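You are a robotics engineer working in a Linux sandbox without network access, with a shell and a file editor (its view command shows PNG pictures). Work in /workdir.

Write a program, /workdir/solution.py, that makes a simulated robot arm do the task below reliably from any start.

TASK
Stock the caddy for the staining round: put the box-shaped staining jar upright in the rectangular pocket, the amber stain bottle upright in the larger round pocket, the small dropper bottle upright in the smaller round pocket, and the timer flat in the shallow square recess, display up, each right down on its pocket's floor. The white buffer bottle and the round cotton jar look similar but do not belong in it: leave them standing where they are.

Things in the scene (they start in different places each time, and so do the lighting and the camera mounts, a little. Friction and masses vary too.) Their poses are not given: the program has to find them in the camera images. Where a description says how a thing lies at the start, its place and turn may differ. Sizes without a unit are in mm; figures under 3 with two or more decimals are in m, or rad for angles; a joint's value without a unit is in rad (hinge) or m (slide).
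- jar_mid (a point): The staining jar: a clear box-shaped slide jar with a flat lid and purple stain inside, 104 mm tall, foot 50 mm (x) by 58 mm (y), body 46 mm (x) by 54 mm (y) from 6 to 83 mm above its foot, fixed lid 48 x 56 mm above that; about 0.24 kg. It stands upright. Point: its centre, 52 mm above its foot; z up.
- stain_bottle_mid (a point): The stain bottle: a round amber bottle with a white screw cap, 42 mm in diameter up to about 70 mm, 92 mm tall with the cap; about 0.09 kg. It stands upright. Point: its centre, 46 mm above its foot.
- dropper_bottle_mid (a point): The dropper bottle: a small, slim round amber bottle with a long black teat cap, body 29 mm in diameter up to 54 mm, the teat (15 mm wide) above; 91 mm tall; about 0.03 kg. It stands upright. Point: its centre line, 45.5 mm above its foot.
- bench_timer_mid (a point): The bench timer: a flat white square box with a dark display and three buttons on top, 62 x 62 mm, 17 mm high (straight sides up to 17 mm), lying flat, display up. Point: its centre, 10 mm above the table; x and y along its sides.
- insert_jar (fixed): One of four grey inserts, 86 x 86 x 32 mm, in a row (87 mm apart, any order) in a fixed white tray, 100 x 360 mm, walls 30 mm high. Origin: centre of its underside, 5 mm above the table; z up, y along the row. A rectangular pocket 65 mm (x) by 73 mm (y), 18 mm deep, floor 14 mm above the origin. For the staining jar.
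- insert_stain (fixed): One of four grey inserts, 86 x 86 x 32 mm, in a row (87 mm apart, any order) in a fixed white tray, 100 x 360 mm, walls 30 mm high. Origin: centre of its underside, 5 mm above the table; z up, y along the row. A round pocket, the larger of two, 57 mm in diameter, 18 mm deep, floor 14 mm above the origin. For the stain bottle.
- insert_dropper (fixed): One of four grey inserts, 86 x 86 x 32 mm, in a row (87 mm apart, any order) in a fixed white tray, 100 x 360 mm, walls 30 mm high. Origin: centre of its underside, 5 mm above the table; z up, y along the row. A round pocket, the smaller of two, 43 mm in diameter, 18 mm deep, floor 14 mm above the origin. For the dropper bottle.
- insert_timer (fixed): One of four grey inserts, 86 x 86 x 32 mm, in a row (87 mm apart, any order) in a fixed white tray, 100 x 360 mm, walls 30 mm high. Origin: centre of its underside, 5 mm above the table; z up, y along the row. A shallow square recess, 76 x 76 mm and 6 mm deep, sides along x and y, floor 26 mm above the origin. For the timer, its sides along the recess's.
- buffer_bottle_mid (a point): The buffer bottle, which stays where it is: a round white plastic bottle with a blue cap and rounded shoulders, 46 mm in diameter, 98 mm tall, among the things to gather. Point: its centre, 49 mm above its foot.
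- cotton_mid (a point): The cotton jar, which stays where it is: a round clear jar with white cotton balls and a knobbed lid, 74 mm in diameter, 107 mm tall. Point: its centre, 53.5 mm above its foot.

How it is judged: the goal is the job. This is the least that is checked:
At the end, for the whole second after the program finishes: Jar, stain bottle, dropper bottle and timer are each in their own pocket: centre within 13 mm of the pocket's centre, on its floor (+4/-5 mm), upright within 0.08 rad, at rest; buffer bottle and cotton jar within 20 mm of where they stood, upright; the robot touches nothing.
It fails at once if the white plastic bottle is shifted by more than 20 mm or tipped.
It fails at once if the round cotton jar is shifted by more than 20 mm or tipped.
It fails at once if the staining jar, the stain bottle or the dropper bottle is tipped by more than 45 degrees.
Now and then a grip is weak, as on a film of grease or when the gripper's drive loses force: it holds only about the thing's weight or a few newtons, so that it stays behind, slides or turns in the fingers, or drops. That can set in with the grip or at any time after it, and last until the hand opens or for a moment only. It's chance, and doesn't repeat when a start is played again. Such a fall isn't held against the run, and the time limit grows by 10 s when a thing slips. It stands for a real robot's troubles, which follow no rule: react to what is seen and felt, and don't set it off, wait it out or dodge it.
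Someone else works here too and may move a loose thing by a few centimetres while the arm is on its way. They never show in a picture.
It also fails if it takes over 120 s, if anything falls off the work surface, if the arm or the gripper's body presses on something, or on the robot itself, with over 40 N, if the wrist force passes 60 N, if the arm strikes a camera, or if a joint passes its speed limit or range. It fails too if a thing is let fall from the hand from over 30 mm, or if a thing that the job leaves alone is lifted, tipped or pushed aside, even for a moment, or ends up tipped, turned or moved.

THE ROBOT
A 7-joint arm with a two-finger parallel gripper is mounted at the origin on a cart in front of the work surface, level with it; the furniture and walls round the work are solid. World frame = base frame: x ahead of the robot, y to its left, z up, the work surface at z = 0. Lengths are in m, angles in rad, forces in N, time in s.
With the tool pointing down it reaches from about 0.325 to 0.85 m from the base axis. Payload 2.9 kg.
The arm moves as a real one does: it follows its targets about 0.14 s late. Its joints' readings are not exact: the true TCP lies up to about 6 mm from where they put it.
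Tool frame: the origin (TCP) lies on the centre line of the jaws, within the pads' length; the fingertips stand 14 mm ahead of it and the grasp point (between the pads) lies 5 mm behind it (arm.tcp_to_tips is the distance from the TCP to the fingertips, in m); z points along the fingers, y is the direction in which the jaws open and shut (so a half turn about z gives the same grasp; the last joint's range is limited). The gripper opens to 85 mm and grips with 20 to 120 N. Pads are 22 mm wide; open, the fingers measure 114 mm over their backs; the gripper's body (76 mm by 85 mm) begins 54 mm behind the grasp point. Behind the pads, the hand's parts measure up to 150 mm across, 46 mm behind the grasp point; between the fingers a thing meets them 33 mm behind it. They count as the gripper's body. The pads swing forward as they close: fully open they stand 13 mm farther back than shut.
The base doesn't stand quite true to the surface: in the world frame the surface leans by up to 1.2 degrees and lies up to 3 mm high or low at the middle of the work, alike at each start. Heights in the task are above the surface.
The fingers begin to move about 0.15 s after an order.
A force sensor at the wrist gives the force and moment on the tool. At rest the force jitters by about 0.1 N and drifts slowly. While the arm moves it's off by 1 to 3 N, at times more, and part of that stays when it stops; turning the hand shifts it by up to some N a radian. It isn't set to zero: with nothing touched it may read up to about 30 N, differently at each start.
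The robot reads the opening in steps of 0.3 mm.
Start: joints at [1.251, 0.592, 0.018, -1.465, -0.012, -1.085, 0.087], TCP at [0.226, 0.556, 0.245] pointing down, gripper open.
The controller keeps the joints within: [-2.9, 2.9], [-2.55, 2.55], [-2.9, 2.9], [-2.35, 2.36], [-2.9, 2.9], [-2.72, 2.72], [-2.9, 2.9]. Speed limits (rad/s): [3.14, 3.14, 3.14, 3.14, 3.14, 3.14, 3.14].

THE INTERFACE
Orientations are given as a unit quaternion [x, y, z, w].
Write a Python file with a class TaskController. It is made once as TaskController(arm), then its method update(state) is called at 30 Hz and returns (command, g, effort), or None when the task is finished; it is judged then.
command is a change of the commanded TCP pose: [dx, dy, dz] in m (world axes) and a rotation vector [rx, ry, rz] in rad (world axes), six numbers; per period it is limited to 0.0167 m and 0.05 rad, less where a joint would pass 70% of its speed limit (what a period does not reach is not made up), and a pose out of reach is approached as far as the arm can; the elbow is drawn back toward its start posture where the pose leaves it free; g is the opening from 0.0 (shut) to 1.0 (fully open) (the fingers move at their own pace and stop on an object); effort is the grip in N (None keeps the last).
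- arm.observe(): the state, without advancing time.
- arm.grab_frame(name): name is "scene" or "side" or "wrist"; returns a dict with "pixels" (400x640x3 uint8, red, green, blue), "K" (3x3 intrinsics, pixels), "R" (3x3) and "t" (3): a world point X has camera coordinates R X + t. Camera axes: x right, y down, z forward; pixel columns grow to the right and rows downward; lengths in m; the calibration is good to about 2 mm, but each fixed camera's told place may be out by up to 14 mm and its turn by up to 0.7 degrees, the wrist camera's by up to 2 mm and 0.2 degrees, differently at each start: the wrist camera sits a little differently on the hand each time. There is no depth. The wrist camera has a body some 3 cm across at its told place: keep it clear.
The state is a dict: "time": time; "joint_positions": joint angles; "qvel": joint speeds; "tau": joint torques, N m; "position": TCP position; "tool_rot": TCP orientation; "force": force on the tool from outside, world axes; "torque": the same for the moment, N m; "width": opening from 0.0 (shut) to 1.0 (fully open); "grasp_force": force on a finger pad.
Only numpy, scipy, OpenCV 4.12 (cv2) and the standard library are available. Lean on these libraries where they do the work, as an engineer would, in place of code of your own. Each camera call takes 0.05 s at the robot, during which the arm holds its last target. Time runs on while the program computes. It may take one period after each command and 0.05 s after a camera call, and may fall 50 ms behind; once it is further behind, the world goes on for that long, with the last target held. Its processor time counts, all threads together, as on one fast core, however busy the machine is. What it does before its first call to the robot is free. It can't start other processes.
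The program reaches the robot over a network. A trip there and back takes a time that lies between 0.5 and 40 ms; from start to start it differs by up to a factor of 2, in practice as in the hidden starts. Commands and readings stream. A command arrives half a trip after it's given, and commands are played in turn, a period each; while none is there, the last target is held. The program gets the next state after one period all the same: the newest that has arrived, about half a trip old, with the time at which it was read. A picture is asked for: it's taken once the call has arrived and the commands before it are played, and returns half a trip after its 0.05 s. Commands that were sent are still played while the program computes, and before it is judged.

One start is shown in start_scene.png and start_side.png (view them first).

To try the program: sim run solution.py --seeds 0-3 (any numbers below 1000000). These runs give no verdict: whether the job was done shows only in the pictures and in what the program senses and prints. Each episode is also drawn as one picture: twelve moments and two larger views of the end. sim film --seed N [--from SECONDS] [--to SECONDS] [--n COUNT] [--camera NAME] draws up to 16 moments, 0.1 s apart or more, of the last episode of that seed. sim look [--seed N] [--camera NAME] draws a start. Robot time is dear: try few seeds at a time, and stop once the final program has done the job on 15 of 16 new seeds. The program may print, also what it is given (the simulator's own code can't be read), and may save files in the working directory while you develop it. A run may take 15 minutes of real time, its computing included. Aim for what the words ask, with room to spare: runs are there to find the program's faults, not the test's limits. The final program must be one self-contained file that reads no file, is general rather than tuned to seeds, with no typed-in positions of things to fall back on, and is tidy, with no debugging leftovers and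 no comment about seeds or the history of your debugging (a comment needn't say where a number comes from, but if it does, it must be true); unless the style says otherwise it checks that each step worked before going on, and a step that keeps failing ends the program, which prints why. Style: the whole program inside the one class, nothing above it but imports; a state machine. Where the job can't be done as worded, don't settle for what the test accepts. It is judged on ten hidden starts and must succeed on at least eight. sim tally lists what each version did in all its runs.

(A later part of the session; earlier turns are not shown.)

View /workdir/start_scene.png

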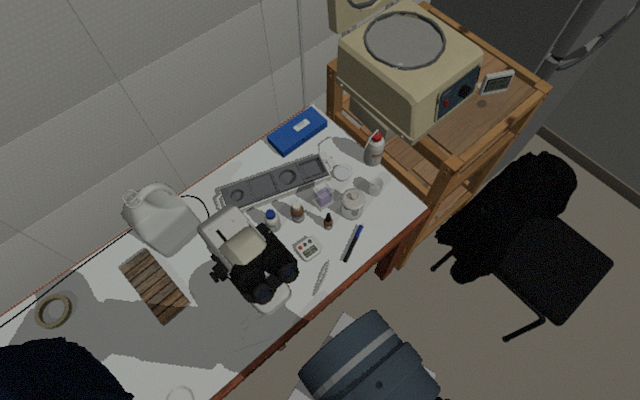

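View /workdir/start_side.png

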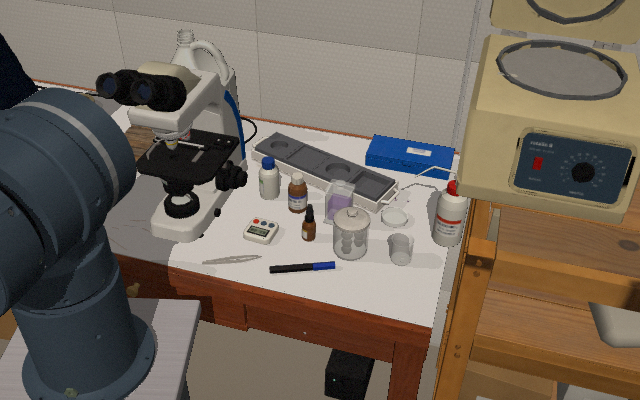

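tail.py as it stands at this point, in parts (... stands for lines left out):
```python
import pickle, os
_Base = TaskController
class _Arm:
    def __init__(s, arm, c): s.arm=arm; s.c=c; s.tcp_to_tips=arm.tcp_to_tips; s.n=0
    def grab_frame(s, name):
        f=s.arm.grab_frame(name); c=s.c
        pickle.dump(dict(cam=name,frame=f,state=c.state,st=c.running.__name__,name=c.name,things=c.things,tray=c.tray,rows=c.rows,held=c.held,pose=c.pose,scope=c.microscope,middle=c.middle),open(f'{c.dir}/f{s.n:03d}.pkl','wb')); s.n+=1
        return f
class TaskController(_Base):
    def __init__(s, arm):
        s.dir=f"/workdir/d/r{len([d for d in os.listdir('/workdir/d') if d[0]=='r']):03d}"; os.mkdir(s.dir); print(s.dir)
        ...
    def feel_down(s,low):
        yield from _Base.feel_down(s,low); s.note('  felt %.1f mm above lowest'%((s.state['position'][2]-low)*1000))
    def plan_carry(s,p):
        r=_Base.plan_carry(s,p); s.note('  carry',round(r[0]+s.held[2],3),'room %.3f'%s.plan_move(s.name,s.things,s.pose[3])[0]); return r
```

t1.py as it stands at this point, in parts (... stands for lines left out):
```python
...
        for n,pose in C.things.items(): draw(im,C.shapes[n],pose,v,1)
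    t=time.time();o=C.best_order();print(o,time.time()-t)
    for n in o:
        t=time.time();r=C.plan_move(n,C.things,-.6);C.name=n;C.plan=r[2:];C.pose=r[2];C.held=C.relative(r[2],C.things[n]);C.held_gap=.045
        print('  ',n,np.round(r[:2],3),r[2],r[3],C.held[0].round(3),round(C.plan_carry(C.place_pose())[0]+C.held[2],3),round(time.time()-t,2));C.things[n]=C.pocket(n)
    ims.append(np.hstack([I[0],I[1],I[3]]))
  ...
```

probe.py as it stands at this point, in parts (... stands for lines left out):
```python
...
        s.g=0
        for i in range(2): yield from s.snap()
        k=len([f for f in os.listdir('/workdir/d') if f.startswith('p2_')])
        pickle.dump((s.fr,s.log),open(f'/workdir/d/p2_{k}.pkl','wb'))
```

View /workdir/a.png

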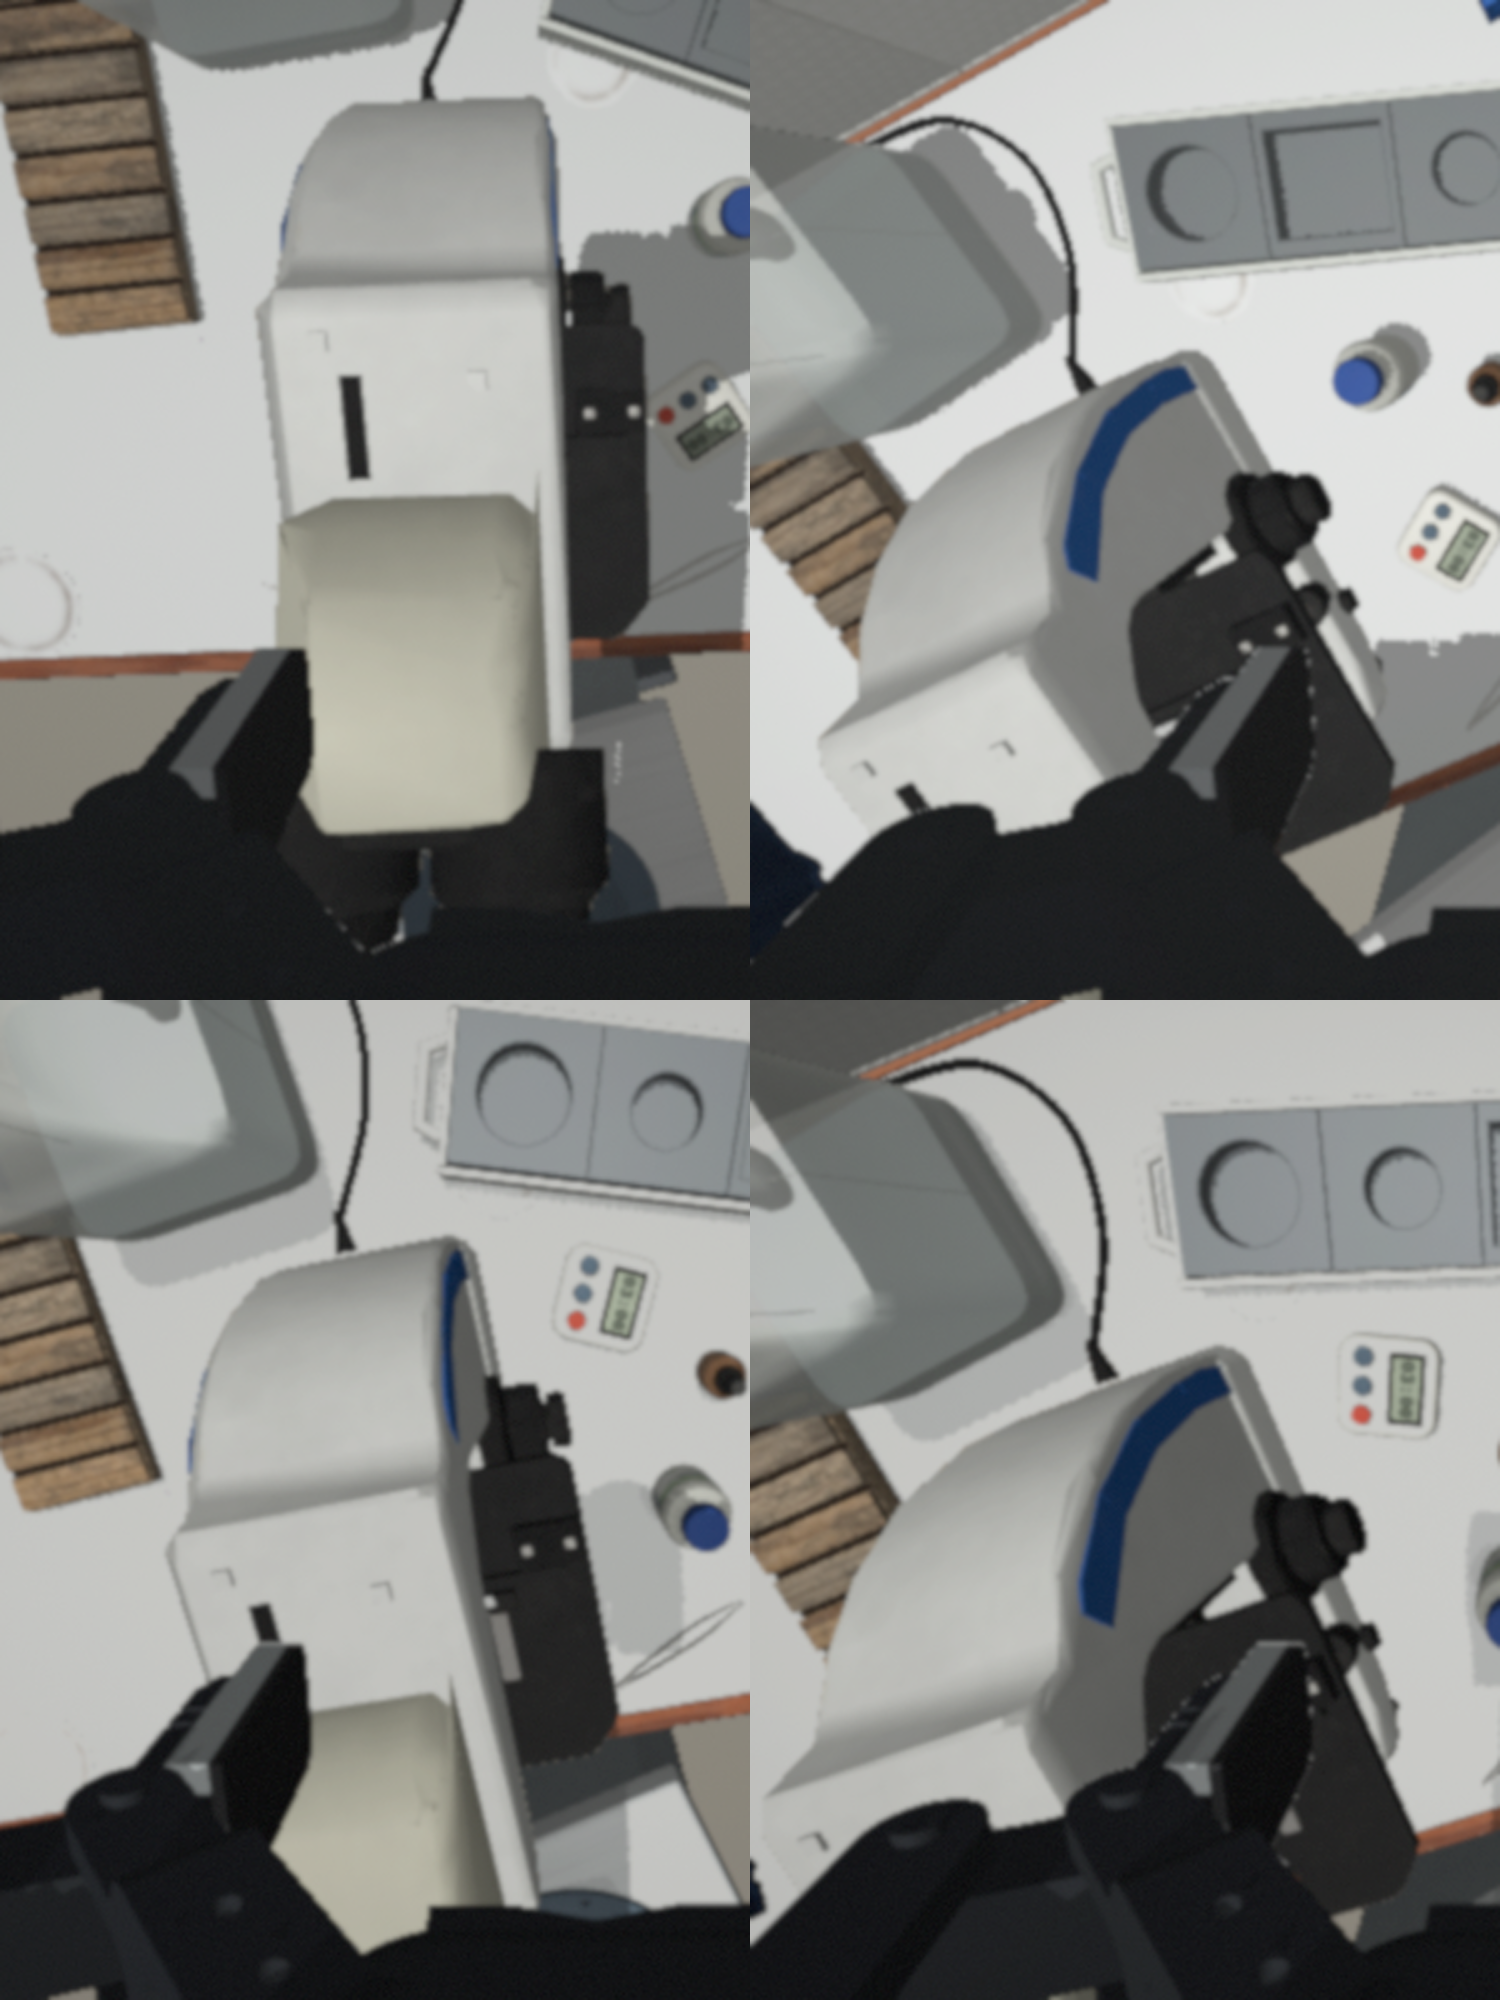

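```bash
cd /workdir; python3 -c "
from t1 import *
from k import chain
fr=ld('d/p1_0.pkl')[0]; g=ld('d/p2_0.pkl')[0]
V=[fr[1][1]['wrist'],fr[2][1]['wrist'],g[1][1]['wrist'],g[2][1]['wrist']]
O=[(0,0,100),(750,0,0),(0,1000,100),(750,1000,0)]
S=np.array([.442,-.212,0,-.252])
def T(n,*a):
    X=tri(*[(V[i],((p[0]-O[i][0])/2.5+O[i][2],(p[1]-O[i][1])/2.5)) for i,p in enumerate(a) if p]); print(n,C.relative(S,np.r_[X,0])[:3]*1000)
T('notchR',(487,372),(1007,742),(389,1584))
T('notchL',(326,332),(868,763),(229,1572),(822,1833))
T('plateau corner',(545,280),(1022,655),(437,1492),(1028,1722))
T('prism rear',(512,494),None,(432,1694))
T('prism mark',(503,595),None,(425,1808))
T('stripe top',(558,262),(1097,580),(457,1442),(1113,1626))
T('stripe mid',(555,170),(1105,490),(452,1340),(1125,1515))
for uv in [(600,750),(603,870),(530,800),(505,825)]: print([C.relative(S,np.r_[onz(V[0],(uv[0]/2.5+100,uv[1]/2.5),z),0])[:3]*1000 for z in (.35,.38)])
"

```

```text
notchR [ -1.0054  71.1453 309.9375]
notchL [ 14.7029 126.4095 308.9828]
plateau corner [ 27.2887  48.1067 304.4156]
prism rear [-43.1972  64.7361 314.3341]
prism mark [-68.449   68.3591 347.8691]
stripe top [ 34.6678  43.6286 246.7515]
stripe mid [ 71.4779  41.4519 207.299 ]
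[array([-125.7462,   38.265 ,  350.    ]), array([-107.9224,   39.5555,  380.    ])]
[array([-173.5116,   38.7281,  350.    ]), array([-150.3195,   39.9665,  380.    ])]
[array([-143.9948,   63.2085,  350.    ]), array([-124.1201,   61.6956,  380.    ])]
[array([-153.516 ,   72.4883,  350.    ]), array([-132.5712,   69.9325,  380.    ])]
```

```bash
cd /workdir; python3 -c "
from t1 import *
from lg import frames
fr=ld('d/p1_0.pkl')[0];S=np.array([.442,-.212,0,-.252])
for uv in [(118,134),(104,146),(76,62)]: print(C.relative(S,np.r_[onz(fr[2][1]['wrist'],uv,0.01),0]))
for uv in [(50,50),(130,5)]: print('edge',C.relative(S,np.r_[onz(fr[2][1]['wrist'],uv,0.0),0]))
F=[d for d in frames(1) if d['cam']=='wrist']
rows=[]
for d in (F[0],F[1],F[3]):
    v=C.make_view(d['frame'],d['state'])
    rows.append(np.hstack([v['pixels'][:330,150:600,::-1]]+[cv2.applyColorMap(np.clip(v[k][:330,150:600]*255/m,0,255).astype('u1'),cv2.COLORMAP_TURBO) for k,m in (('amber',1),('purple',1),('dark',2))]))
cv2.imwrite('a.png',np.vstack(rows))
v=C.make_view(F[0]['frame'],F[0]['state']);print(v['dark'][150:290:20,315],v['pixels'][150:290:20,315])
"

```

View /workdir/a.png

```text
[0.1762 0.1311 0.01   0.252 ]
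[0.1695 0.1643 0.01   0.252 ]
[0.3024 0.1278 0.01   0.252 ]
edge [0.3399 0.1607 0.     0.252 ]
edge [0.3394 0.0055 0.     0.252 ]
[0.7491 1.3938 1.4089 1.542  1.5188 1.6373 1.7278] [[96 92 86]
 [44 42 39]
 [43 42 39]
 [37 35 33]
 [38 36 34]
 [33 31 29]
 [30 28 26]]
```

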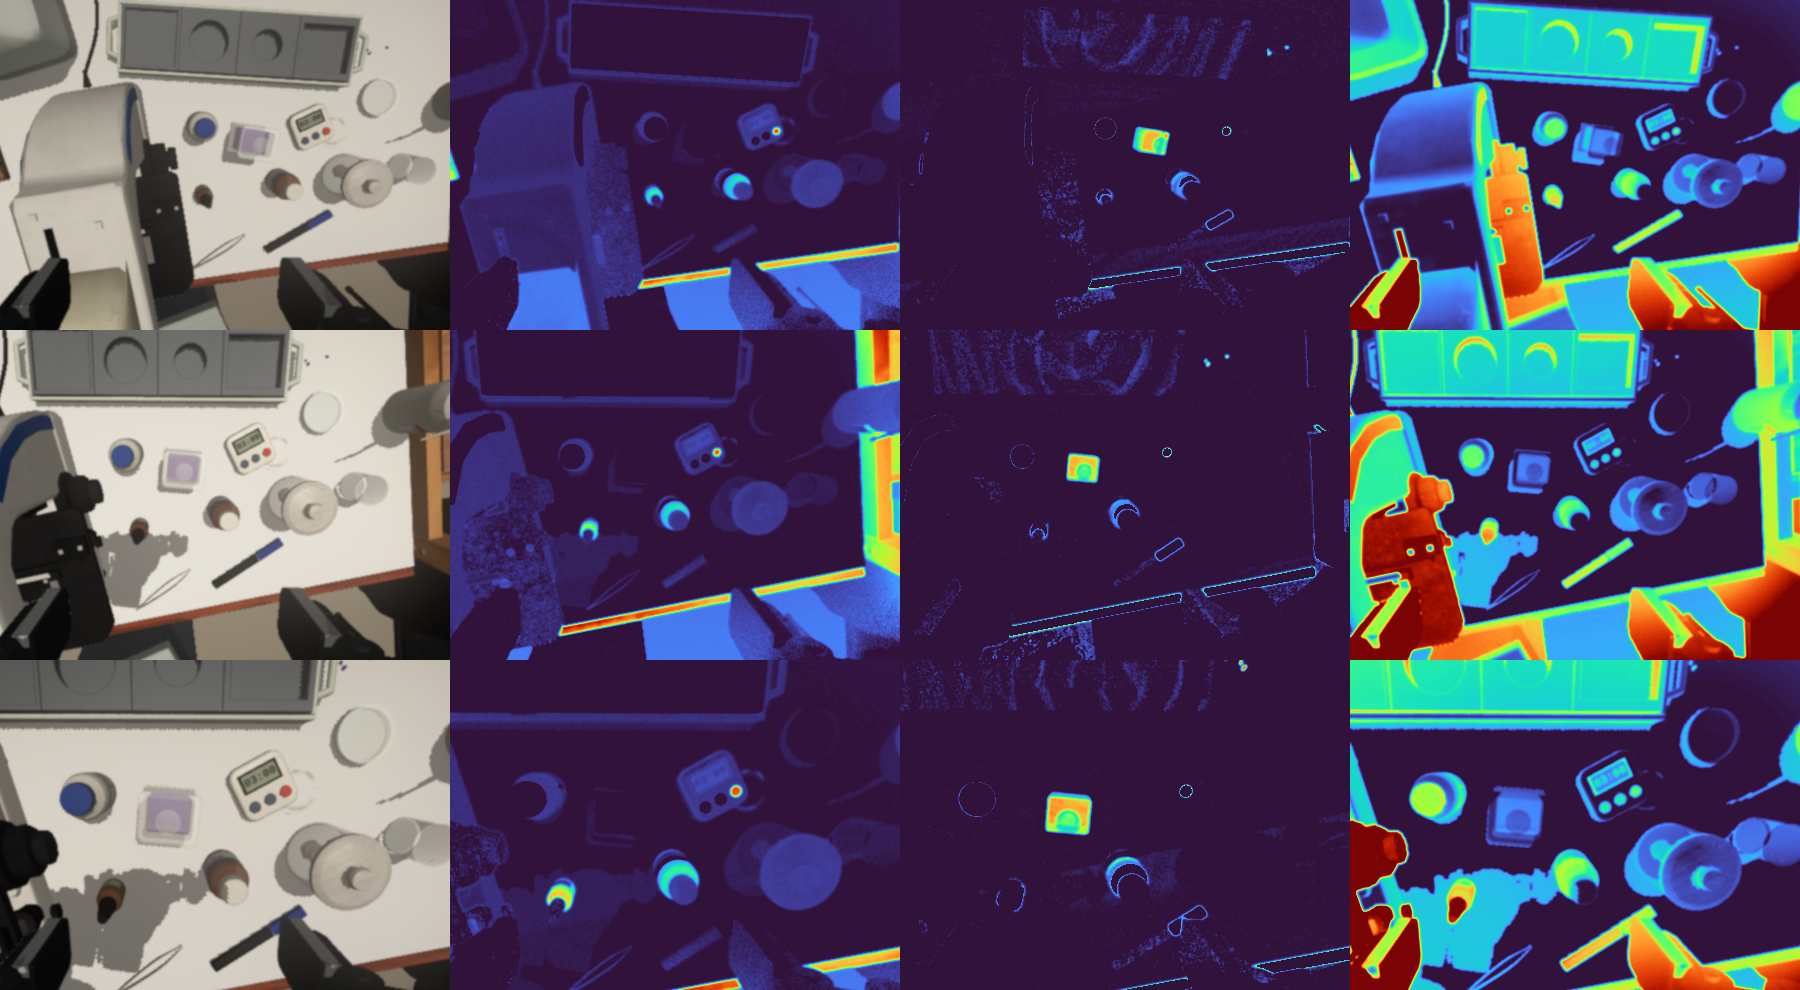

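```bash
cd /workdir; python3 - <<'E'
from ed import rep
rep(
(('    The hand always points down.','    """\n\n    RATE'),'''    A thing's pose is (x, y, z, yaw) of the centre of its foot. The hand's is (x, y, z, yaw,
    lean) of the TCP: the hand points down, its x axis is toward the wrist camera, and it may
    lean that way or back, about the jaws' axis, to keep the wrist off the microscope. Things
    are found by fitting their outlines to colour edges in the wrist camera's pictures.
'''),
('''    # The patch of colour''','''    # (lean, shift off the thing's centre) of the hand; only the light timer is taken off centre.
    STANCES = ((0.13, 0), (0.2, 0), (0.27, 0), (0.13, 0.01), (0.2, 0.01), (0.27, 0.01))
    # The patch of colour'''),
(('    # The patch of colour','    def __init__'),'''    # The patch of colour that gives a thing away: channel, its usual threshold, its centre on
    # the thing, its range of diameters, the yaws (degrees) and the shift to try from there.
    CUES = {
        "jar": ("purple", 0.3, (0, 0, 0.035), (0.035, 0.10), range(0, 180, 6), 0.006),
        "stain": ("amber", 0.5, (0, 0, 0.048), (0.033, 0.095), (0,), 0.018),
        "dropper": ("amber", 0.5, (0, 0, 0.036), (0.016, 0.06), (0,), 0.012),
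        "timer": ("red", 0.65, (0.018, -0.016, 0.02), (0.006, 0.019), range(0, 360, 4), 0.0),
        "buffer": ("blue", 0.6, (0, 0, 0.092), (0.022, 0.05), (0,), 0.006),
        "wash": ("red", 0.9, (0, 0, 0.155), (0.02, 0.06), (0,), 0.009),
    }

'''),
('''        self.path = None ''','''        self.held_view = None       # the picture taken as the fingers had closed
        self.path = None '''),
('np.arctan2(ahead[1], ahead[0])]','np.arctan2(ahead[1], ahead[0]), 0]'),
('''np.full(30, self.SWING_HEIGHT), np.linspace(self.pose[3], end, 30)]''','''np.full(30, self.SWING_HEIGHT), np.linspace(self.pose[3], end, 30), np.zeros(30)]'''),
('self.pose + (0.02, 0, 0, 0)','self.pose + (0.02, 0, 0, 0, 0)'),
('((0.16, 0.42), (0.04, 0.19))','((0.13, 0.42), (0.04, 0.19))'),
(('        near = False\n','            if not arrived:'),'''        near = False
        for _ in range(8):
            room, _, *self.plan = self.plan_move(name, self.things, self.pose)
            pick = self.plan[0]
            if room < -0.003:
                return self.fail(f"there is no room for the hand at the {name} or its pocket")
            lined_up = (np.linalg.norm(pick[:2] - self.pose[:2]) < 0.012
                        and np.abs(pick[3:] - self.pose[3:]).max() < 0.1)
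            if lined_up and near:
                return "grasp"
            near = lined_up
            if near:
                top = self.things[name][2] + self.BODIES[name][3]
                self.opening = self.open_gap(name, pick[3] - self.things[name][3])
                arrived = yield from self.move([self.at_height(pick, top + 0.026)], 0.15)
            else:
                arrived = yield from self.travel(self.at_height(pick, self.TRAVEL_HEIGHT))
'''),
('yield from self.move([np.r_[pick[:2], self.pose[2], pick[3]]], 0.05)\n        if not (yield from self.move([pick], 0.07, guard=7)):',
 'if not (yield from self.move([self.at_height(pick, self.pose[2]), pick], 0.06, guard=7)):'),
('''        return "lift"
''','''        self.held_view = yield from self.look()
        return "lift"
'''),
('self.move([np.r_[place[:2], above, place[3]]]','self.move([self.at_height(place, above)]'),
('''        for spot in (np.r_[self.pose[:2], 0.21, self.pose[3]],
''','''        for spot in (np.r_[self.pose[:2], 0.21, self.pose[3]],
'''),
('''        return np.r_[change[:3], 0, 0, change[3]]
''','''        return np.r_[change[:3], turn.as_rotvec()]
'''),
('''        change, self.pose = pose - self.pose, pose.copy()
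''','''        turn = self.attitude(pose) * self.attitude(self.pose).inv()
        change, self.pose = pose - self.pose, pose.copy()
'''),
('''    def step_to(self''','''    @staticmethod
    def attitude(pose):
        return Rotation.from_euler("xyz", (np.pi, pose[4], pose[3]))

    @staticmethod
    def at_height(pose, z):
        return np.r_[pose[:2], z, pose[3:]]

    def step_to(self'''),
('''        times = np.maximum(np.linalg.norm(legs[:, :3], axis=1) / speed, np.abs(legs[:, 3]) / 1.2)
''','''        times = np.maximum(np.linalg.norm(legs[:, :3], axis=1) / speed,
                           np.abs(legs[:, 3:] / (1.1, 0.3)).max(1))
'''),
('self.move([np.r_[self.pose[:2], z, self.pose[3]]], speed, guard, until)','self.move([self.at_height(self.pose, z)], speed, guard, until)'),
('''        here = np.r_[self.state["position"], self.pose[3]]
        count''','''        here = self.hand_pose()
        count'''),
('''        """Take the empty hand to a pose, above the things and round the tall obstacles."""
''','''        """Take the empty hand to a pose (upright if it gives no lean), above the things
        and round the tall obstacles."""
        goal = np.r_[goal, 0][:5]
'''),
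('self.pose + (0, 0, 0.0004, 0)','self.at_height(self.pose, self.pose[2] + 0.0004)'),
('self.pose - (0, 0, drop, 0)','self.at_height(self.pose, self.pose[2] - drop)'),
(('    def settle','    def look'),'''    def settle(self):
        """Wait for the hand to arrive. A large error that stays means that the controller's
        target is not where it was taken to be, and is added to the command."""
        errors = []
        for _ in range(33):
            yield np.zeros(6)
            turn = self.attitude(self.pose) * Rotation.from_quat(self.state["tool_rot"]).inv()
            errors.append(np.r_[self.pose[:3] - self.state["position"], turn.as_rotvec()])
            sizes = np.linalg.norm(np.multiply(errors[-3:], (1, 1, 1, 0.1, 0.1, 0.1)), axis=1)
            if len(errors) >= 3 and sizes.max() < 0.0016:
                return
        if sizes.min() > 0.005 and self.pose[2] > self.TRAVEL_HEIGHT:
            for _ in range(8):
                yield np.mean(errors[-8:], axis=0) / 8

'''),
('down = np.r_[self.pose[:2], self.tray[2] - self.held[2], self.pose[3]]','down = self.at_height(self.pose, self.tray[2] - self.held[2])'),
('return np.r_[self.state["position"], self.pose[3]]','return np.r_[self.state["position"], self.pose[3:]]'),
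('''        yaw = self.plan[1][3]
        return np.r_[self.pocket(self.name)[:3] - self.placed((0, 0, 0, yaw), self.held[:3]), yaw]''',
'''        yaw, lean = self.plan[1][3:]
        offset = self.placed((0, 0, 0, yaw), self.held[:3])
        return np.r_[self.pocket(self.name)[:3] - offset, yaw, lean]'''),
(('    def hand_parts','        for name, pose in things.items():'),'''    def hand_parts(self, gap, name=None, held=None):
        """The hand, and a thing in it, as rounded boxes in the hand's frame: centre x, half
        sizes in x and y, corner radius, heights of underside and top, whether it leans."""
        tip, half = -self.tip_lead(gap), gap / 2
        parts = [(0, 0.011, half + 0.009, 0.001, tip, tip + 0.022, 1),      # pads
                 (0, 0.013, half + 0.015, 0.002, tip + 0.022, 0.027, 1),    # fingers
                 (0, 0.015, half + 0.024, 0.002, 0.027, 0.04, 1),
                 (0, 0.015, 0.063 + 0.28 * half, 0.002, 0.04, 0.08, 1),     # knuckles
                 (0, 0.02, 0.05, 0.002, 0.04, 0.058, 1),
                 (0, 0.038, 0.043, 0.015, 0.058, 0.08, 1),                  # body
                 (0, 0.038, 0.043, 0.015, 0.08, 0.11, 1),
                 (0.024, 0.062, 0.02, 0.01, 0.11, 0.15, 1),                 # camera
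                 (0, 0.038, 0.043, 0.015, 0.11, 0.15, 1),
                 (0, 0.042, 0.042, 0.042, 0.15, 0.22, 1),                   # last link
                 (0, 0.042, 0.042, 0.042, 0.22, 0.3, 1)]
        if held is not None:
            half_x, half_y, corner, _ = self.BODIES[name]
            if abs(np.sin(held[3])) > 0.7:
                half_x, half_y = half_y, half_x
            parts.append((held[0], half_x, half_y, corner, held[2], held[2], 0))
        return parts

    @staticmethod
    def wrist_layout(poses):
        """For hand poses, with the elbow upright: the wrist's centre, the axis along which its
        housing sticks out, the forearm's direction and the sine of the wrist's bend."""
        shoulder, upper_arm, forearm, hand = 0.3713, 0.4755, 0.3736, 0.3451
        arm_offset, wrist_offset = 0.0273, 0.074
        yaw, lean = poses[:, 3], poses[:, 4]
        up = np.c_[np.sin(lean) * np.cos(yaw), np.sin(lean) * np.sin(yaw), np.cos(lean)]
        centre = poses[:, :3] + hand * up
        axis = np.cross((0, 0, 1), centre)
        for _ in range(6):
            axis /= np.linalg.norm(axis, axis=1, keepdims=True)
            x, y, z = (centre + wrist_offset * axis - (0, 0, shoulder)).T
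            heading = np.arctan2(y, x) - arm_offset / np.hypot(x, y)
            span = np.sqrt(x * x + y * y + z * z)
            cosine = (span ** 2 + forearm ** 2 - upper_arm ** 2) / (2 * span * forearm)
            pitch = np.arcsin(z / span) - np.arccos(cosine.clip(-1, 1))
            along = np.c_[np.cos(pitch) * np.cos(heading), np.cos(pitch) * np.sin(heading), np.sin(pitch)]
            axis = np.cross(up, along)
        bend = np.linalg.norm(axis, axis=1, keepdims=True)
        return centre, axis / bend, along, bend[:, 0]

    def obstacles(self, things, but=None, with_tray=False):
        """What the robot must keep clear of, as upright cylinders (x, y, radius, top)."""
        def fence(pose, corners, spacing=0.012):
            """A row of thin posts through (x, y, height) corners in a pose's frame."""
            tops = self.placed(pose, np.vstack([
                np.linspace(a, b, int(np.hypot(*np.subtract(b, a)[:2]) / spacing) + 2)
                for a, b in zip(corners, corners[1:])]))
            return np.c_[tops[:, :2], np.zeros(len(tops)), tops[:, 2]]

        stage = [(-0.168, 0.05, 0.18), (-0.168, 0.02, 0.18), (-0.147, 0, 0.18), (0, 0, 0.18), (0, 0.04, 0.18)]
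        knob = [(-0.028, 0.014, 0.095), (-0.014, -0.006, 0.08), (0.02, -0.006, 0.08), (0.034, 0.014, 0.095)]
        skyline = [(-0.24, 0.4), (-0.11, 0.4), (-0.065, 0.355), (-0.04, 0.315), (0.03, 0.315),
                   (0.08, 0.25), (0.12, 0.12)]
        # The hand stays on its own side of the microscope, and off the wall and the shelf.
        bounds = [(0.12, 0.04, 0.12), (0.12, 0.11, 0.28), (0.335, 0.11, 0.28), (0.335, 0.11, 1),
                  (0.335, -0.42, 1), (-0.2, -0.42, 0.4)]
        posts = [fence(self.microscope, stage), fence(self.microscope, knob),
                 fence(self.microscope, bounds, 0.025)]
        posts += [fence(self.microscope, [(x, y, top) for x, top in skyline], 0.02) for y in (0.04, 0.1)]
        if with_tray:
            posts.append(fence(self.tray, [(-0.05, 0.18, 0.032), (-0.05, -0.18, 0.032)]))
'''),
('''                corners = np.array([(1, 1), (-1, 1), (-1, -1), (1, -1), (1, 1)]) * (half_x, half_y)
                posts.append(fence(pose, corners, 0, height))''','''                corners = np.array([(1, 1, 1), (-1, 1, 1), (-1, -1, 1), (1, -1, 1), (1, 1, 1)])
                posts.append(fence(pose, corners * (half_x, half_y, height), 0.015))'''),
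(('    @staticmethod\n    def clearance','    def best_order'),'''    def clearance(self, poses, parts, obstacles):
        """The least distance between the obstacles and the hand, wrist or forearm, per pose."""
        def distance(xy, heading, half_x, half_y, corner, underside):
            near = obstacles[obstacles[:, 3] > underside.min() - 0.04]
            dx, dy = near[:, 0] - xy[:, :1], near[:, 1] - xy[:, 1:2]
            c, s = np.cos(heading)[:, None], np.sin(heading)[:, None]
            along = np.abs(dx * c + dy * s) - np.reshape(half_x, (-1, 1)) + corner
            across = np.abs(dy * c - dx * s) - half_y + corner
            beside = (np.hypot(np.maximum(along, 0), np.maximum(across, 0))
                      + np.minimum(np.maximum(along, across), 0) - corner - near[:, 2])
            return np.maximum(beside, underside[:, None] - near[:, 3]).min(1, initial=0.04)

        yaw, gaps = poses[:, 3], []
        for x, half_x, half_y, corner, low, high, leans in parts:
            c, s = np.cos(poses[:, 4] * leans), np.sin(poses[:, 4] * leans)
            shift = x * c + (low + high) / 2 * s
            gaps.append(distance(poses[:, :2] + np.c_[shift * np.cos(yaw), shift * np.sin(yaw)], yaw,
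                                 half_x * c + (high - low) / 2 * np.abs(s), half_y, corner,
                                 poses[:, 2] + low * c - x * s - half_x * np.abs(s)))
        centre, axis, forearm, bend = self.wrist_layout(poses)
        heading = np.arctan2(axis[:, 1], axis[:, 0])
        for out in (-0.01, 0.055, 0.118):  # widening, as the elbow's sway swings the housing
            spot = centre + out * axis
            gaps.append(distance(spot, heading, 0.033, 0.05 + 0.2 * abs(out), 0, spot[:, 2] - 0.052))
        for up in (0.08, 0.16):
            spot = centre + 0.074 * axis - up * forearm
            gaps.append(distance(spot, heading, 0.06, 0.06, 0.06, spot[:, 2] - 0.055))
        # A lean must not straighten the wrist into its singularity.
        gaps.append(np.where(np.abs(poses[:, 4]) > 0.03, 0.2 * (bend - 0.25), 1))
        return np.min(gaps, axis=0)

    def plan_move(self, name, things, now):
        """The best way to take a thing and set it in its pocket, from a hand pose.
        Returns (clearance, merit, hand pose at the pick, hand pose at the pocket)."""
        thing, pocket = things[name], self.pocket(name)
        at_pick = self.obstacles(things, name, with_tray=thing[2] < self.tray[2] + 0.01)
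        at_pocket = self.obstacles(things, name)
        if self.is_round(name):
            yaws = self.tray[3] + np.radians(np.arange(-180, 180, 15))
            holds = [(yaws, yaws, 0)]
        else:
            yaws = np.arange(-8, 9) * (np.pi if name == "jar" else np.pi / 2)
            holds = [(thing[3] + turn + yaws, pocket[3] + turn + yaws, turn)
                     for turn in ((0, np.pi / 2) if name == "jar" else (0,))]

        def best(lean, shift):
            options = []
            for pick_yaws, place_yaws, turn in holds:
                width = self.grip_width(name, turn)
                rise = self.GRIPS[name][1] + self.tip_lead(width) * np.cos(lean) + 0.007 * abs(lean)
                picks, places = (
                    np.array([(at[0] + shift * np.cos(yaw), at[1] + shift * np.sin(yaw), at[2] + rise, yaw, lean)
                              for yaw in turns if abs(yaw - self.bearing(at)) < self.WRIST_RANGE])
                    for at, turns in ((thing, pick_yaws), (pocket, place_yaws)))
                first = self.clearance(picks, self.hand_parts(self.open_gap(name, turn)), at_pick)[:, None]
                last = self.clearance(places, self.hand_parts(width + 0.02), at_pocket)
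                room = np.minimum(first, last)
                merit = (np.minimum(room, 0.012) + 0.3 * (np.minimum(first, 0.03) + np.minimum(last, 0.03))
                         - 0.002 * np.abs(picks[:, 3:4] - places[:, 3])
                         - 0.0015 * np.abs(picks[:, 3:4] - now[3])
                         - 0.02 * abs(lean) - 0.01 * abs(lean - now[4]) - 0.4 * abs(shift))
                i, j = np.unravel_index(merit.argmax(), merit.shape)
                options.append((room[i, j], merit[i, j], picks[i], places[j]))
            return max(options, key=lambda option: option[1])

        options = [best(0, 0)]
        if options[0][0] < 0.012:
            options += [best(side * lean, side * shift) for lean, shift in self.STANCES
                        for side in (1, -1) if name == "timer" or not shift]
        return max(options, key=lambda option: option[1])

'''),
('self.plan_move(name, things, self.tray[3])','self.plan_move(name, things, np.r_[self.tray, 0])'),
(('        corners = [np.r_[middle','        best = (np.inf'),'''        corners = [np.r_[middle[:3] + shift, stance[3:]] for stance in (middle, start, goal)
                   for shift in self.shift_grid(0.08, 0.04)]
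        weights = (1, 1, 1, 0.1, 0.1)
        corners.sort(key=lambda via: np.linalg.norm((via - start) * weights)
                     + np.linalg.norm((goal - via) * weights))
'''),
('''self.route(np.r_[self.pose[:2], z, self.pose[3]],
                                    np.r_[place[:2], z, place[3]], parts, obstacles)''','''self.route(self.at_height(self.pose, z), self.at_height(place, z),
                                    parts, obstacles)'''),
('np.clip(step / 0.2, 0, 1)','np.clip(step / 0.13, 0, 1)'),
('black=np.clip(-g, 1.0, 1.8) / 2','black=np.clip(-g, 0.7, 1.8) / 3'),
(('        shape, z = self.shapes[name], around[2]','    def spot_tray'),'''        shape = self.shapes[name]
        channel, threshold, anchor, (small, large), yaws, reach = self.CUES[name]
        spots = []
        for level in threshold * np.array((1, 0.7, 0.48, 0.33)):  # glare washes colours out
            mask = ((view[channel] > level) & (view["clear"] > 0)).astype(np.uint8)
            for contour in cv2.findContours(mask, cv2.RETR_EXTERNAL, cv2.CHAIN_APPROX_SIMPLE)[0]:
                if cv2.contourArea(contour) < 7:
                    continue
                centre, radius_px = cv2.minEnclosingCircle(contour)
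                spot = self.unproject(view, centre, around[2] + anchor[2])
                size = 2 * radius_px * (view["R"] @ spot + view["t"])[2] / view["K"][0, 0]
                if (small < size < large and np.linalg.norm(spot[:2] - around[:2]) < radius + 0.02
                        and cv2.contourArea(contour) > 0.4 * radius_px ** 2
                        and all(np.linalg.norm(spot - other) > 0.005 for other in spots)):
                    spots.append(spot)
        guesses = [self.search_grid(shape, [np.r_[self.placed(np.r_[spot, yaw], -np.array(anchor)), yaw]
                                            for yaw in np.radians(yaws)], view, reach, 0.0015)
                   for spot in spots[:8]]
        guesses.sort(key=lambda guess: -guess[1])
        return max((self.fit(shape, pose, [view]) for pose, _ in guesses[:3]),
                   key=lambda result: result[1], default=(None, 0.0))

'''),
(('        black = (self.sample(view["dark"]','            if len(xy) < 600'),'''        dark = self.sample(view["dark"], uv) * self.sample(view["clear"], uv)
        disc = cv2.getStructuringElement(cv2.MORPH_ELLIPSE, (13, 13))
        patches = []
        for level in (1.3, 0.95):
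            black = cv2.morphologyEx((dark > level).astype(np.uint8), cv2.MORPH_CLOSE, np.ones((5, 5)))
            count, labels = cv2.connectedComponents(cv2.morphologyEx(black, cv2.MORPH_OPEN, disc))
            patches += [grid[labels == label][:, :2] for label in range(1, count)]
        shape, results = self.shapes["microscope"], [(None, 0)]
        for xy in patches:
'''),
('''            results.append(self.fit(shape, self.search_grid(shape, poses, view, 0.04, 0.002)[0], [view]))
''','''            results.append(self.fit(shape, self.search_grid(shape, poses, view, 0.045, 0.003)[0], [view]))
'''),
('''        shape, hand = self.shapes[self.name], self.hand_pose()
        expected = self.compose(hand, self.held)
''','''        shape = self.shapes[self.name]
        expected = self.compose(self.hand_pose(), self.held)
        if self.looks_unmoved(view, expected):
            return 0.0
'''),
('''            self.held[2] -= slide
        return slide
''','''            self.held[2] -= slide
            self.held_view = view
        return slide

    def looks_unmoved(self, view, expected):
        """Whether the held thing's colours lie in the picture where they lay before."""
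        vertices = np.vstack([part for part, _ in self.shapes[self.name]])
        uv = self.project(view, self.placed(expected, vertices))
        left, top = np.maximum(uv.min(0), 8).astype(int)
        right, bottom = np.minimum(uv.max(0), (630, 345)).astype(int)
        channel = "purple" if self.name == "jar" else "amber"
        before, now = (cv2.GaussianBlur(v[channel], (0, 0), 1.5) for v in (self.held_view, view))
        before, now = (image - cv2.GaussianBlur(image, (0, 0), 5) for image in (before, now))
        match = cv2.matchTemplate(now[top - 8:bottom + 8, left:right], before[top:bottom, left:right],
                                  cv2.TM_CCOEFF_NORMED).ravel()
        return match.max() > 0.6 and abs(match.argmax() - 8) <= 2
'''),
)
s=open('tail.py').read()
s=s.replace("s.plan_move(s.name,s.things,s.pose[3])","s.plan_move(s.name,s.things,s.pose)")
open('tail.py','w').write(s)
s=open('t1.py').read()
s=s.replace("C.plan_move(n,C.things,-.6)","C.plan_move(n,C.things,np.r_[C.tray,0])")
open('t1.py','w').write(s)
E
OMP_NUM_THREADS=1 python3 t1.py
cat > t3.py <<'E'
from t1 import *
from lg import *
from k import chain
for s,p,n,_ in rl(2)[300::150]+rl(2)[-1:]:
    c=chain(s['joint_positions']); P=np.r_[s['position'],p[3],0][None]; ce,ax,fo,b=C.wrist_layout(P)
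    print(s['joint_positions'][2].round(2),(ce[0]+.074*ax[0]-c[4])*1000,b,abs(np.sin(s['joint_positions'][5])).round(2))
d=frames(2)[-1];C.microscope=d['scope'];C.tray=d['tray'];print(C.clearance(P,C.hand_parts(.085),C.obstacles(d['things'],'timer')))
# synthetic glare
rng=np.random.default_rng(0)
def glare(f,c,a=75):
    y,x=np.mgrid[:400,:640]; g=a/255*np.exp(-((x-c[0])**2+(y-c[1])**2)/2/130**2)[...,None]
    return dict(f,pixels=(f['pixels']*(1-g)+255*g).astype('u1'))
sets=[[(fr[i][1]['wrist'],fr[i][0]) for i in (1,2,3,4)] for fr in [ld(f'd/p2_{k}.pkl')[0] for k in range(4)]]+[[(d['frame'],d['state']) for d in frames(r)[2:6]] for r in (0,1)]
for k,S in enumerate(sets):
  for c,a in [((0,0),0),((300,200),75),((380,130),90)]:
    if k==5 and a: a=25
    V=[C.make_view(glare(f,c,a),s) for f,s in S]; C.tray=np.array([.563,-.378,0,-.56]); t=time.time()
    m=C.spot_microscope(V[0]); u=C.measure_tray(V[1],V[2]); C.things={};C.spot_things(V[1]);n=len(C.things);C.middle=np.mean([p for n,p in C.things.items() if n in C.GRIPS],0)[:3];C.spot_things(V[3])
    C.things['cotton']=C.spot_cotton([V[1],V[3],V[0]]); t=time.time()-t
    print(k,a,m,round(u,2),n,'%.1fs'%t,' '.join('%s %d %d %.2f'%(n[:3],*(p[:2]*1000),C.fit(C.shapes[n],p,[V[3]])[1]) for n,p in sorted(C.things.items())))
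E
OMP_NUM_THREADS=1 python3 t3.py
```

```text
p1_0 [ 0.4485 -0.2092 -0.     -0.2668] 0.4563106796116505 0.4637570381164551
0.7748344370860927 [ 0.5637 -0.3851 -0.0022 -0.6121]
[ 0.374  -0.3436 -0.0022] [ 0.3207 -0.4592 -0.0022 -0.0035] [ 0.4234 -0.423  -0.0021 -0.0028] 0.43333935737609863
('dropper', 'stain', 'jar', 'timer') 0.9381790161132812
   dropper [-0.029 -0.049] [ 0.4278 -0.3428  0.0533  1.2205  0.27  ] [ 0.5387 -0.4207  0.0723  0.1733  0.27  ] 0.0 0.138 0.05
   stain [-0.092 -0.112] [ 0.4105 -0.4264  0.0574 -0.0885  0.    ] [ 0.6387 -0.2783  0.0765 -0.0885  0.    ] 0.0 0.138 0.04
   jar [-0.003 -0.008] [ 0.3011 -0.363   0.0761 -0.2445 -0.27  ] [ 0.5887 -0.3495  0.0951 -2.1829 -0.27  ] 0.0 0.138 0.41
   timer [-0.003 -0.024] [ 0.349  -0.2468  0.0154 -2.8244  0.27  ] [ 0.4969 -0.4976  0.0464 -0.6121  0.27  ] -0.01 0.138 0.43
p2_0 [ 0.4388 -0.2112  0.     -0.2564] 0.4090909090909091 0.46263861656188965
0.7156862745098039 [ 0.5635 -0.3847 -0.0014 -0.557 ]
[ 0.4077 -0.3466 -0.0014] [ 0.2822 -0.4668 -0.0013 -0.0035] [ 0.3965 -0.4266 -0.0014 -0.0142] 0.4509406089782715
('stain', 'timer', 'dropper', 'jar') 0.9410500526428223
   stain [-0.082 -0.108] [ 0.3864 -0.4485  0.0597 -2.1278  0.27  ] [ 0.6325 -0.2739  0.0787 -2.1278  0.27  ] 0.0 0.139 0.04
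   timer [0.013 0.012] [ 0.5077 -0.2741  0.0154 -0.6906  0.13  ] [ 0.503  -0.5008  0.0464 -0.557   0.13  ] -0.01 0.139 0.43
   dropper [-0.009 -0.007] [ 0.4231 -0.3157  0.0527  1.2755  0.    ] [ 0.5865 -0.3478  0.0716  1.0138  0.    ] 0.0 0.139 0.04
   jar [-0.023 -0.039] [ 0.327  -0.3489  0.0766  1.5163  0.2   ] [ 0.5406 -0.4216  0.0955  1.0138  0.2   ] 0.0 0.084 0.3
p2_1 [ 0.44   -0.211  -0.     -0.2586] 0.38181818181818183 0.5476546287536621
0.7114754098360656 [ 0.5587 -0.3662 -0.     -0.5012]
[ 0.356  -0.3523 -0.    ] [ 0.1565 -0.5597  0.      0.0017] [ 0.3606 -0.3242 -0.     -0.0007] 0.4536871910095215
('dropper', 'jar', 'timer', 'stain') 0.9494194984436035
   dropper [-0.015 -0.02 ] [ 0.4369 -0.2647  0.0551  0.546   0.2   ] [ 0.6214 -0.2518  0.0741  0.2842  0.2   ] 0.0 0.14 0.08
   jar [0.015 0.017] [ 0.3579 -0.458   0.0778 -2.0129  0.2   ] [ 0.5796 -0.3281  0.0969 -2.072   0.2   ] 0.0 0.052 0.12
   timer [-0.027 -0.04 ] [ 0.3066 -0.3986  0.0175 -1.58    0.27  ] [ 0.533  -0.4131  0.0485 -2.072   0.27  ] -0.01 0.052 0.05
   stain [-0.061 -0.081] [ 0.3271 -0.2934  0.061  -0.763  -0.27  ] [ 0.496  -0.4807  0.08   -1.8102 -0.27  ] 0.0 0.052 0.04
p2_2 [ 0.4411 -0.2095  0.     -0.2547] 0.4 0.6139252185821533
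0.827922077922078 [ 0.5741 -0.3848 -0.0012 -0.5903]
[ 0.3722 -0.3528 -0.0012] [ 0.2923 -0.4608 -0.0011 -0.0025] [ 0.4359 -0.3595 -0.0012 -0.0065] 0.4564094543457031
('timer', 'jar', 'dropper', 'stain') 0.9165980815887451
   timer [-0.034 -0.053] [ 0.3906 -0.4347  0.0156 -1.7205  0.13  ] [ 0.5582 -0.4265  0.0466 -0.5903  0.13  ] -0.01 0.051 0.05
   jar [-0.013 -0.018] [ 0.3232 -0.3676  0.0741 -3.3114  0.    ] [ 0.5983 -0.3486  0.0931 -0.5903  0.    ] 0.0 0.051 0.41
   dropper [ 0.002 -0.001] [ 0.3329 -0.2654  0.054   0.1951 -0.2   ] [ 0.6468 -0.2764  0.073  -2.1611 -0.2   ] 0.0 0.139 0.42
   stain [-0.093 -0.117] [ 0.4428 -0.348   0.0584 -1.6375  0.    ] [ 0.5015 -0.4932  0.0775 -1.3757  0.    ] 0.0 0.139 0.04
p2_3 [ 0.4388 -0.2119  0.     -0.2557] 0.39090909090909093 0.4731607437133789
0.7442622950819672 [ 0.5534 -0.3802  0.     -0.6122]
[ 0.3637 -0.3293  0.    ] [ 0.1773 -0.5564  0.     -0.0011] [ 0.3905 -0.2927  0.      0.0044] 0.4685535430908203
('dropper', 'timer', 'stain', 'jar') 0.936669111251831
   dropper [-0.073 -0.096] [ 0.4121 -0.3173  0.0555 -0.874   0.27  ] [ 0.4785 -0.487   0.0745 -1.1358  0.27  ] 0.0 0.052 0.04
   timer [-0.023 -0.036] [ 0.3043 -0.3401  0.0176 -1.9303  0.27  ] [ 0.6227 -0.2816  0.0485 -2.1829  0.27  ] -0.01 0.052 0.38
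   stain [-0.053 -0.072] [ 0.3766 -0.2415  0.0611 -1.3976 -0.27  ] [ 0.5285 -0.4158  0.0801 -2.4447 -0.27  ] 0.0 0.052 0.04
   jar [0.008 0.004] [ 0.3627 -0.4218  0.0761 -2.2064  0.13  ] [ 0.5784 -0.3446  0.0951 -0.6122  0.13  ] 0.0 0.14 0.33
-0.13 [-0.107  -0.8881  0.1725] [0.8483] 0.84
0.03 [ 1.3033 -1.3762  0.0458] [0.6397] 0.64
0.09 [ 3.5922 -1.0773 -0.0135] [0.833] 0.83
0.12 [ 4.9636 -1.0656 -0.1008] [0.902] 0.9
-0.04 [-1.5632  1.1036 -0.0002] [0.5698] 0.57
-0.06 [-1.3315  2.7844 -0.3207] [0.7021] 0.7
-0.04 [-3.2811  3.2808 -0.1584] [0.5835] 0.59
0.07 [ 2.8147 -1.7711 -0.0014] [0.7893] 0.78
-0.01 [-1.0847  0.4172  0.1063] [0.5814] 0.58
-0.23 [-7.0012  3.3673  0.3089] [0.8436] 0.85
0.03 [ 1.2144 -0.0705 -0.0959] [0.811] 0.81
-0.13 [-11.906    9.6426  -0.2244] [0.374] 0.41
-0.11 [-10.8381   8.2717  -0.1385] [0.3245] 0.36
[-0.02]
0 0 [ 0.439  -0.2112  0.     -0.2552] 0.7 6 1.4s buf 353 -260 1.00 cot 282 -466 0.88 dro 423 -315 0.69 jar 327 -348 0.88 sta 386 -448 0.68 tim 500 -267 1.00 was 396 -426 0.47
0 75 [ 0.1597 -0.5301 -0.     -1.8294] 0.67 6 1.4s buf 353 -260 1.00 cot 282 -466 0.88 dro 423 -315 0.84 jar 327 -348 0.90 sta 386 -447 0.77 tim 500 -267 1.00 was 346 -648 0.00
0 90 [ 0.1363 -0.5712 -0.     -1.8356] 0.7 6 1.2s buf 353 -260 0.97 cot 282 -466 0.85 dro 423 -315 0.88 jar 326 -348 0.98 sta 387 -446 0.75 tim 500 -267 1.00 was 346 -648 0.00
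1 0 [ 0.4401 -0.211  -0.     -0.2581] 0.7 6 1.7s buf 418 -356 1.00 cot 156 -559 1.00 dro 436 -264 0.87 jar 357 -458 0.98 sta 327 -293 0.86 tim 306 -388 1.00 was 360 -324 0.40
1 75 None 0.7 6 1.2s buf 418 -356 1.00 cot 156 -559 1.00 dro 436 -264 0.77 jar 357 -458 0.97 sta 327 -293 0.83 tim 306 -388 1.00 was 347 -646 0.00
1 90 [ 0.4117 -0.2022  0.     -0.264 ] 0.64 6 1.3s buf 418 -356 1.00 cot 156 -559 1.00 dro 436 -264 0.75 jar 357 -457 0.97 sta 327 -293 0.84 tim 306 -388 1.00 was 347 -646 0.00
2 0 [ 0.4411 -0.2096  0.     -0.2558] 0.83 6 1.7s buf 471 -255 1.00 cot 292 -460 0.73 dro 332 -265 0.84 jar 323 -367 0.98 sta 442 -347 0.84 tim 392 -424 1.00 was 435 -359 0.54
2 75 [ 0.1618 -0.5305 -0.     -1.823 ] 0.76 6 1.2s buf 471 -255 1.00 cot 292 -460 0.73 dro 332 -265 0.74 jar 323 -367 0.98 sta 443 -347 0.96 tim 392 -424 1.00 was 349 -643 0.00
2 90 [ 0.1284 -0.584  -0.     -1.8769] 0.79 5 1.3s buf 471 -255 1.00 cot 292 -460 0.72 dro 332 -265 0.72 jar 323 -367 0.98 sta 443 -347 0.95 tim 392 -424 1.00 was 349 -643 0.00
3 0 [ 0.4387 -0.2119  0.     -0.2559] 0.74 6 1.6s buf 493 -280 1.00 cot 177 -556 0.93 dro 412 -317 0.77 jar 362 -421 0.85 sta 376 -241 0.87 tim 307 -330 1.00 was 390 -292 0.42
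3 75 [ 0.1032 -0.5905 -0.     -2.0913] 0.74 6 1.1s buf 493 -280 1.00 cot 177 -556 0.93 dro 412 -316 0.85 jar 362 -421 0.90 sta 376 -241 0.72 tim 307 -330 1.00 was 345 -647 0.00
3 90 [ 0.4389 -0.2102 -0.     -0.2549] 0.75 6 1.3s buf 493 -280 1.00 cot 177 -556 0.93 dro 412 -316 0.85 jar 362 -421 0.95 sta 376 -241 0.90 tim 307 -330 1.00 was 345 -648 0.00
4 0 [ 0.1617 -0.5167 -0.     -1.8265] 0.76 6 1.3s buf 483 -289 0.97 cot 321 -460 0.84 dro 428 -341 0.71 jar 302 -362 0.98 sta 411 -426 0.97 tim 359 -243 1.00 was 413 -408 0.77
4 75 [ 0.1597 -0.5237  0.     -1.8221] 0.65 6 1.1s buf 483 -289 1.00 cot 321 -460 0.84 dro 427 -341 0.73 jar 302 -362 0.96 sta 412 -426 0.94 tim 359 -243 1.00 was 346 -645 0.00
4 90 [ 0.1368 -0.5562 -0.     -1.8437] 0.58 6 1.2s buf 483 -289 1.00 cot 321 -460 0.84 dro 428 -341 0.84 jar 302 -362 0.98 sta 412 -426 0.93 tim 359 -243 1.00 was 346 -645 0.00
5 0 [ 0.4417 -0.2092  0.     -0.2496] 0.79 6 1.4s buf 473 -268 0.95 cot 297 -458 0.87 dro 366 -230 0.90 jar 420 -329 0.91 sta 332 -353 0.84 tim 397 -432 1.00 was 348 -643 0.00
5 25 [ 0.4415 -0.2082  0.     -0.2503] 0.79 6 1.1s buf 473 -268 0.97 cot 297 -458 0.85 dro 366 -230 0.90 jar 420 -329 0.93 sta 332 -353 0.71 tim 397 -432 1.00 was 348 -643 0.00
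5 25 [ 0.4419 -0.2083  0.     -0.2468] 0.47 6 1.4s buf 473 -267 0.95 cot 297 -458 0.83 dro 366 -230 0.90 jar 420 -329 0.91 sta 332 -353 0.73 tim 397 -432 1.00 was 348 -643 0.00
```

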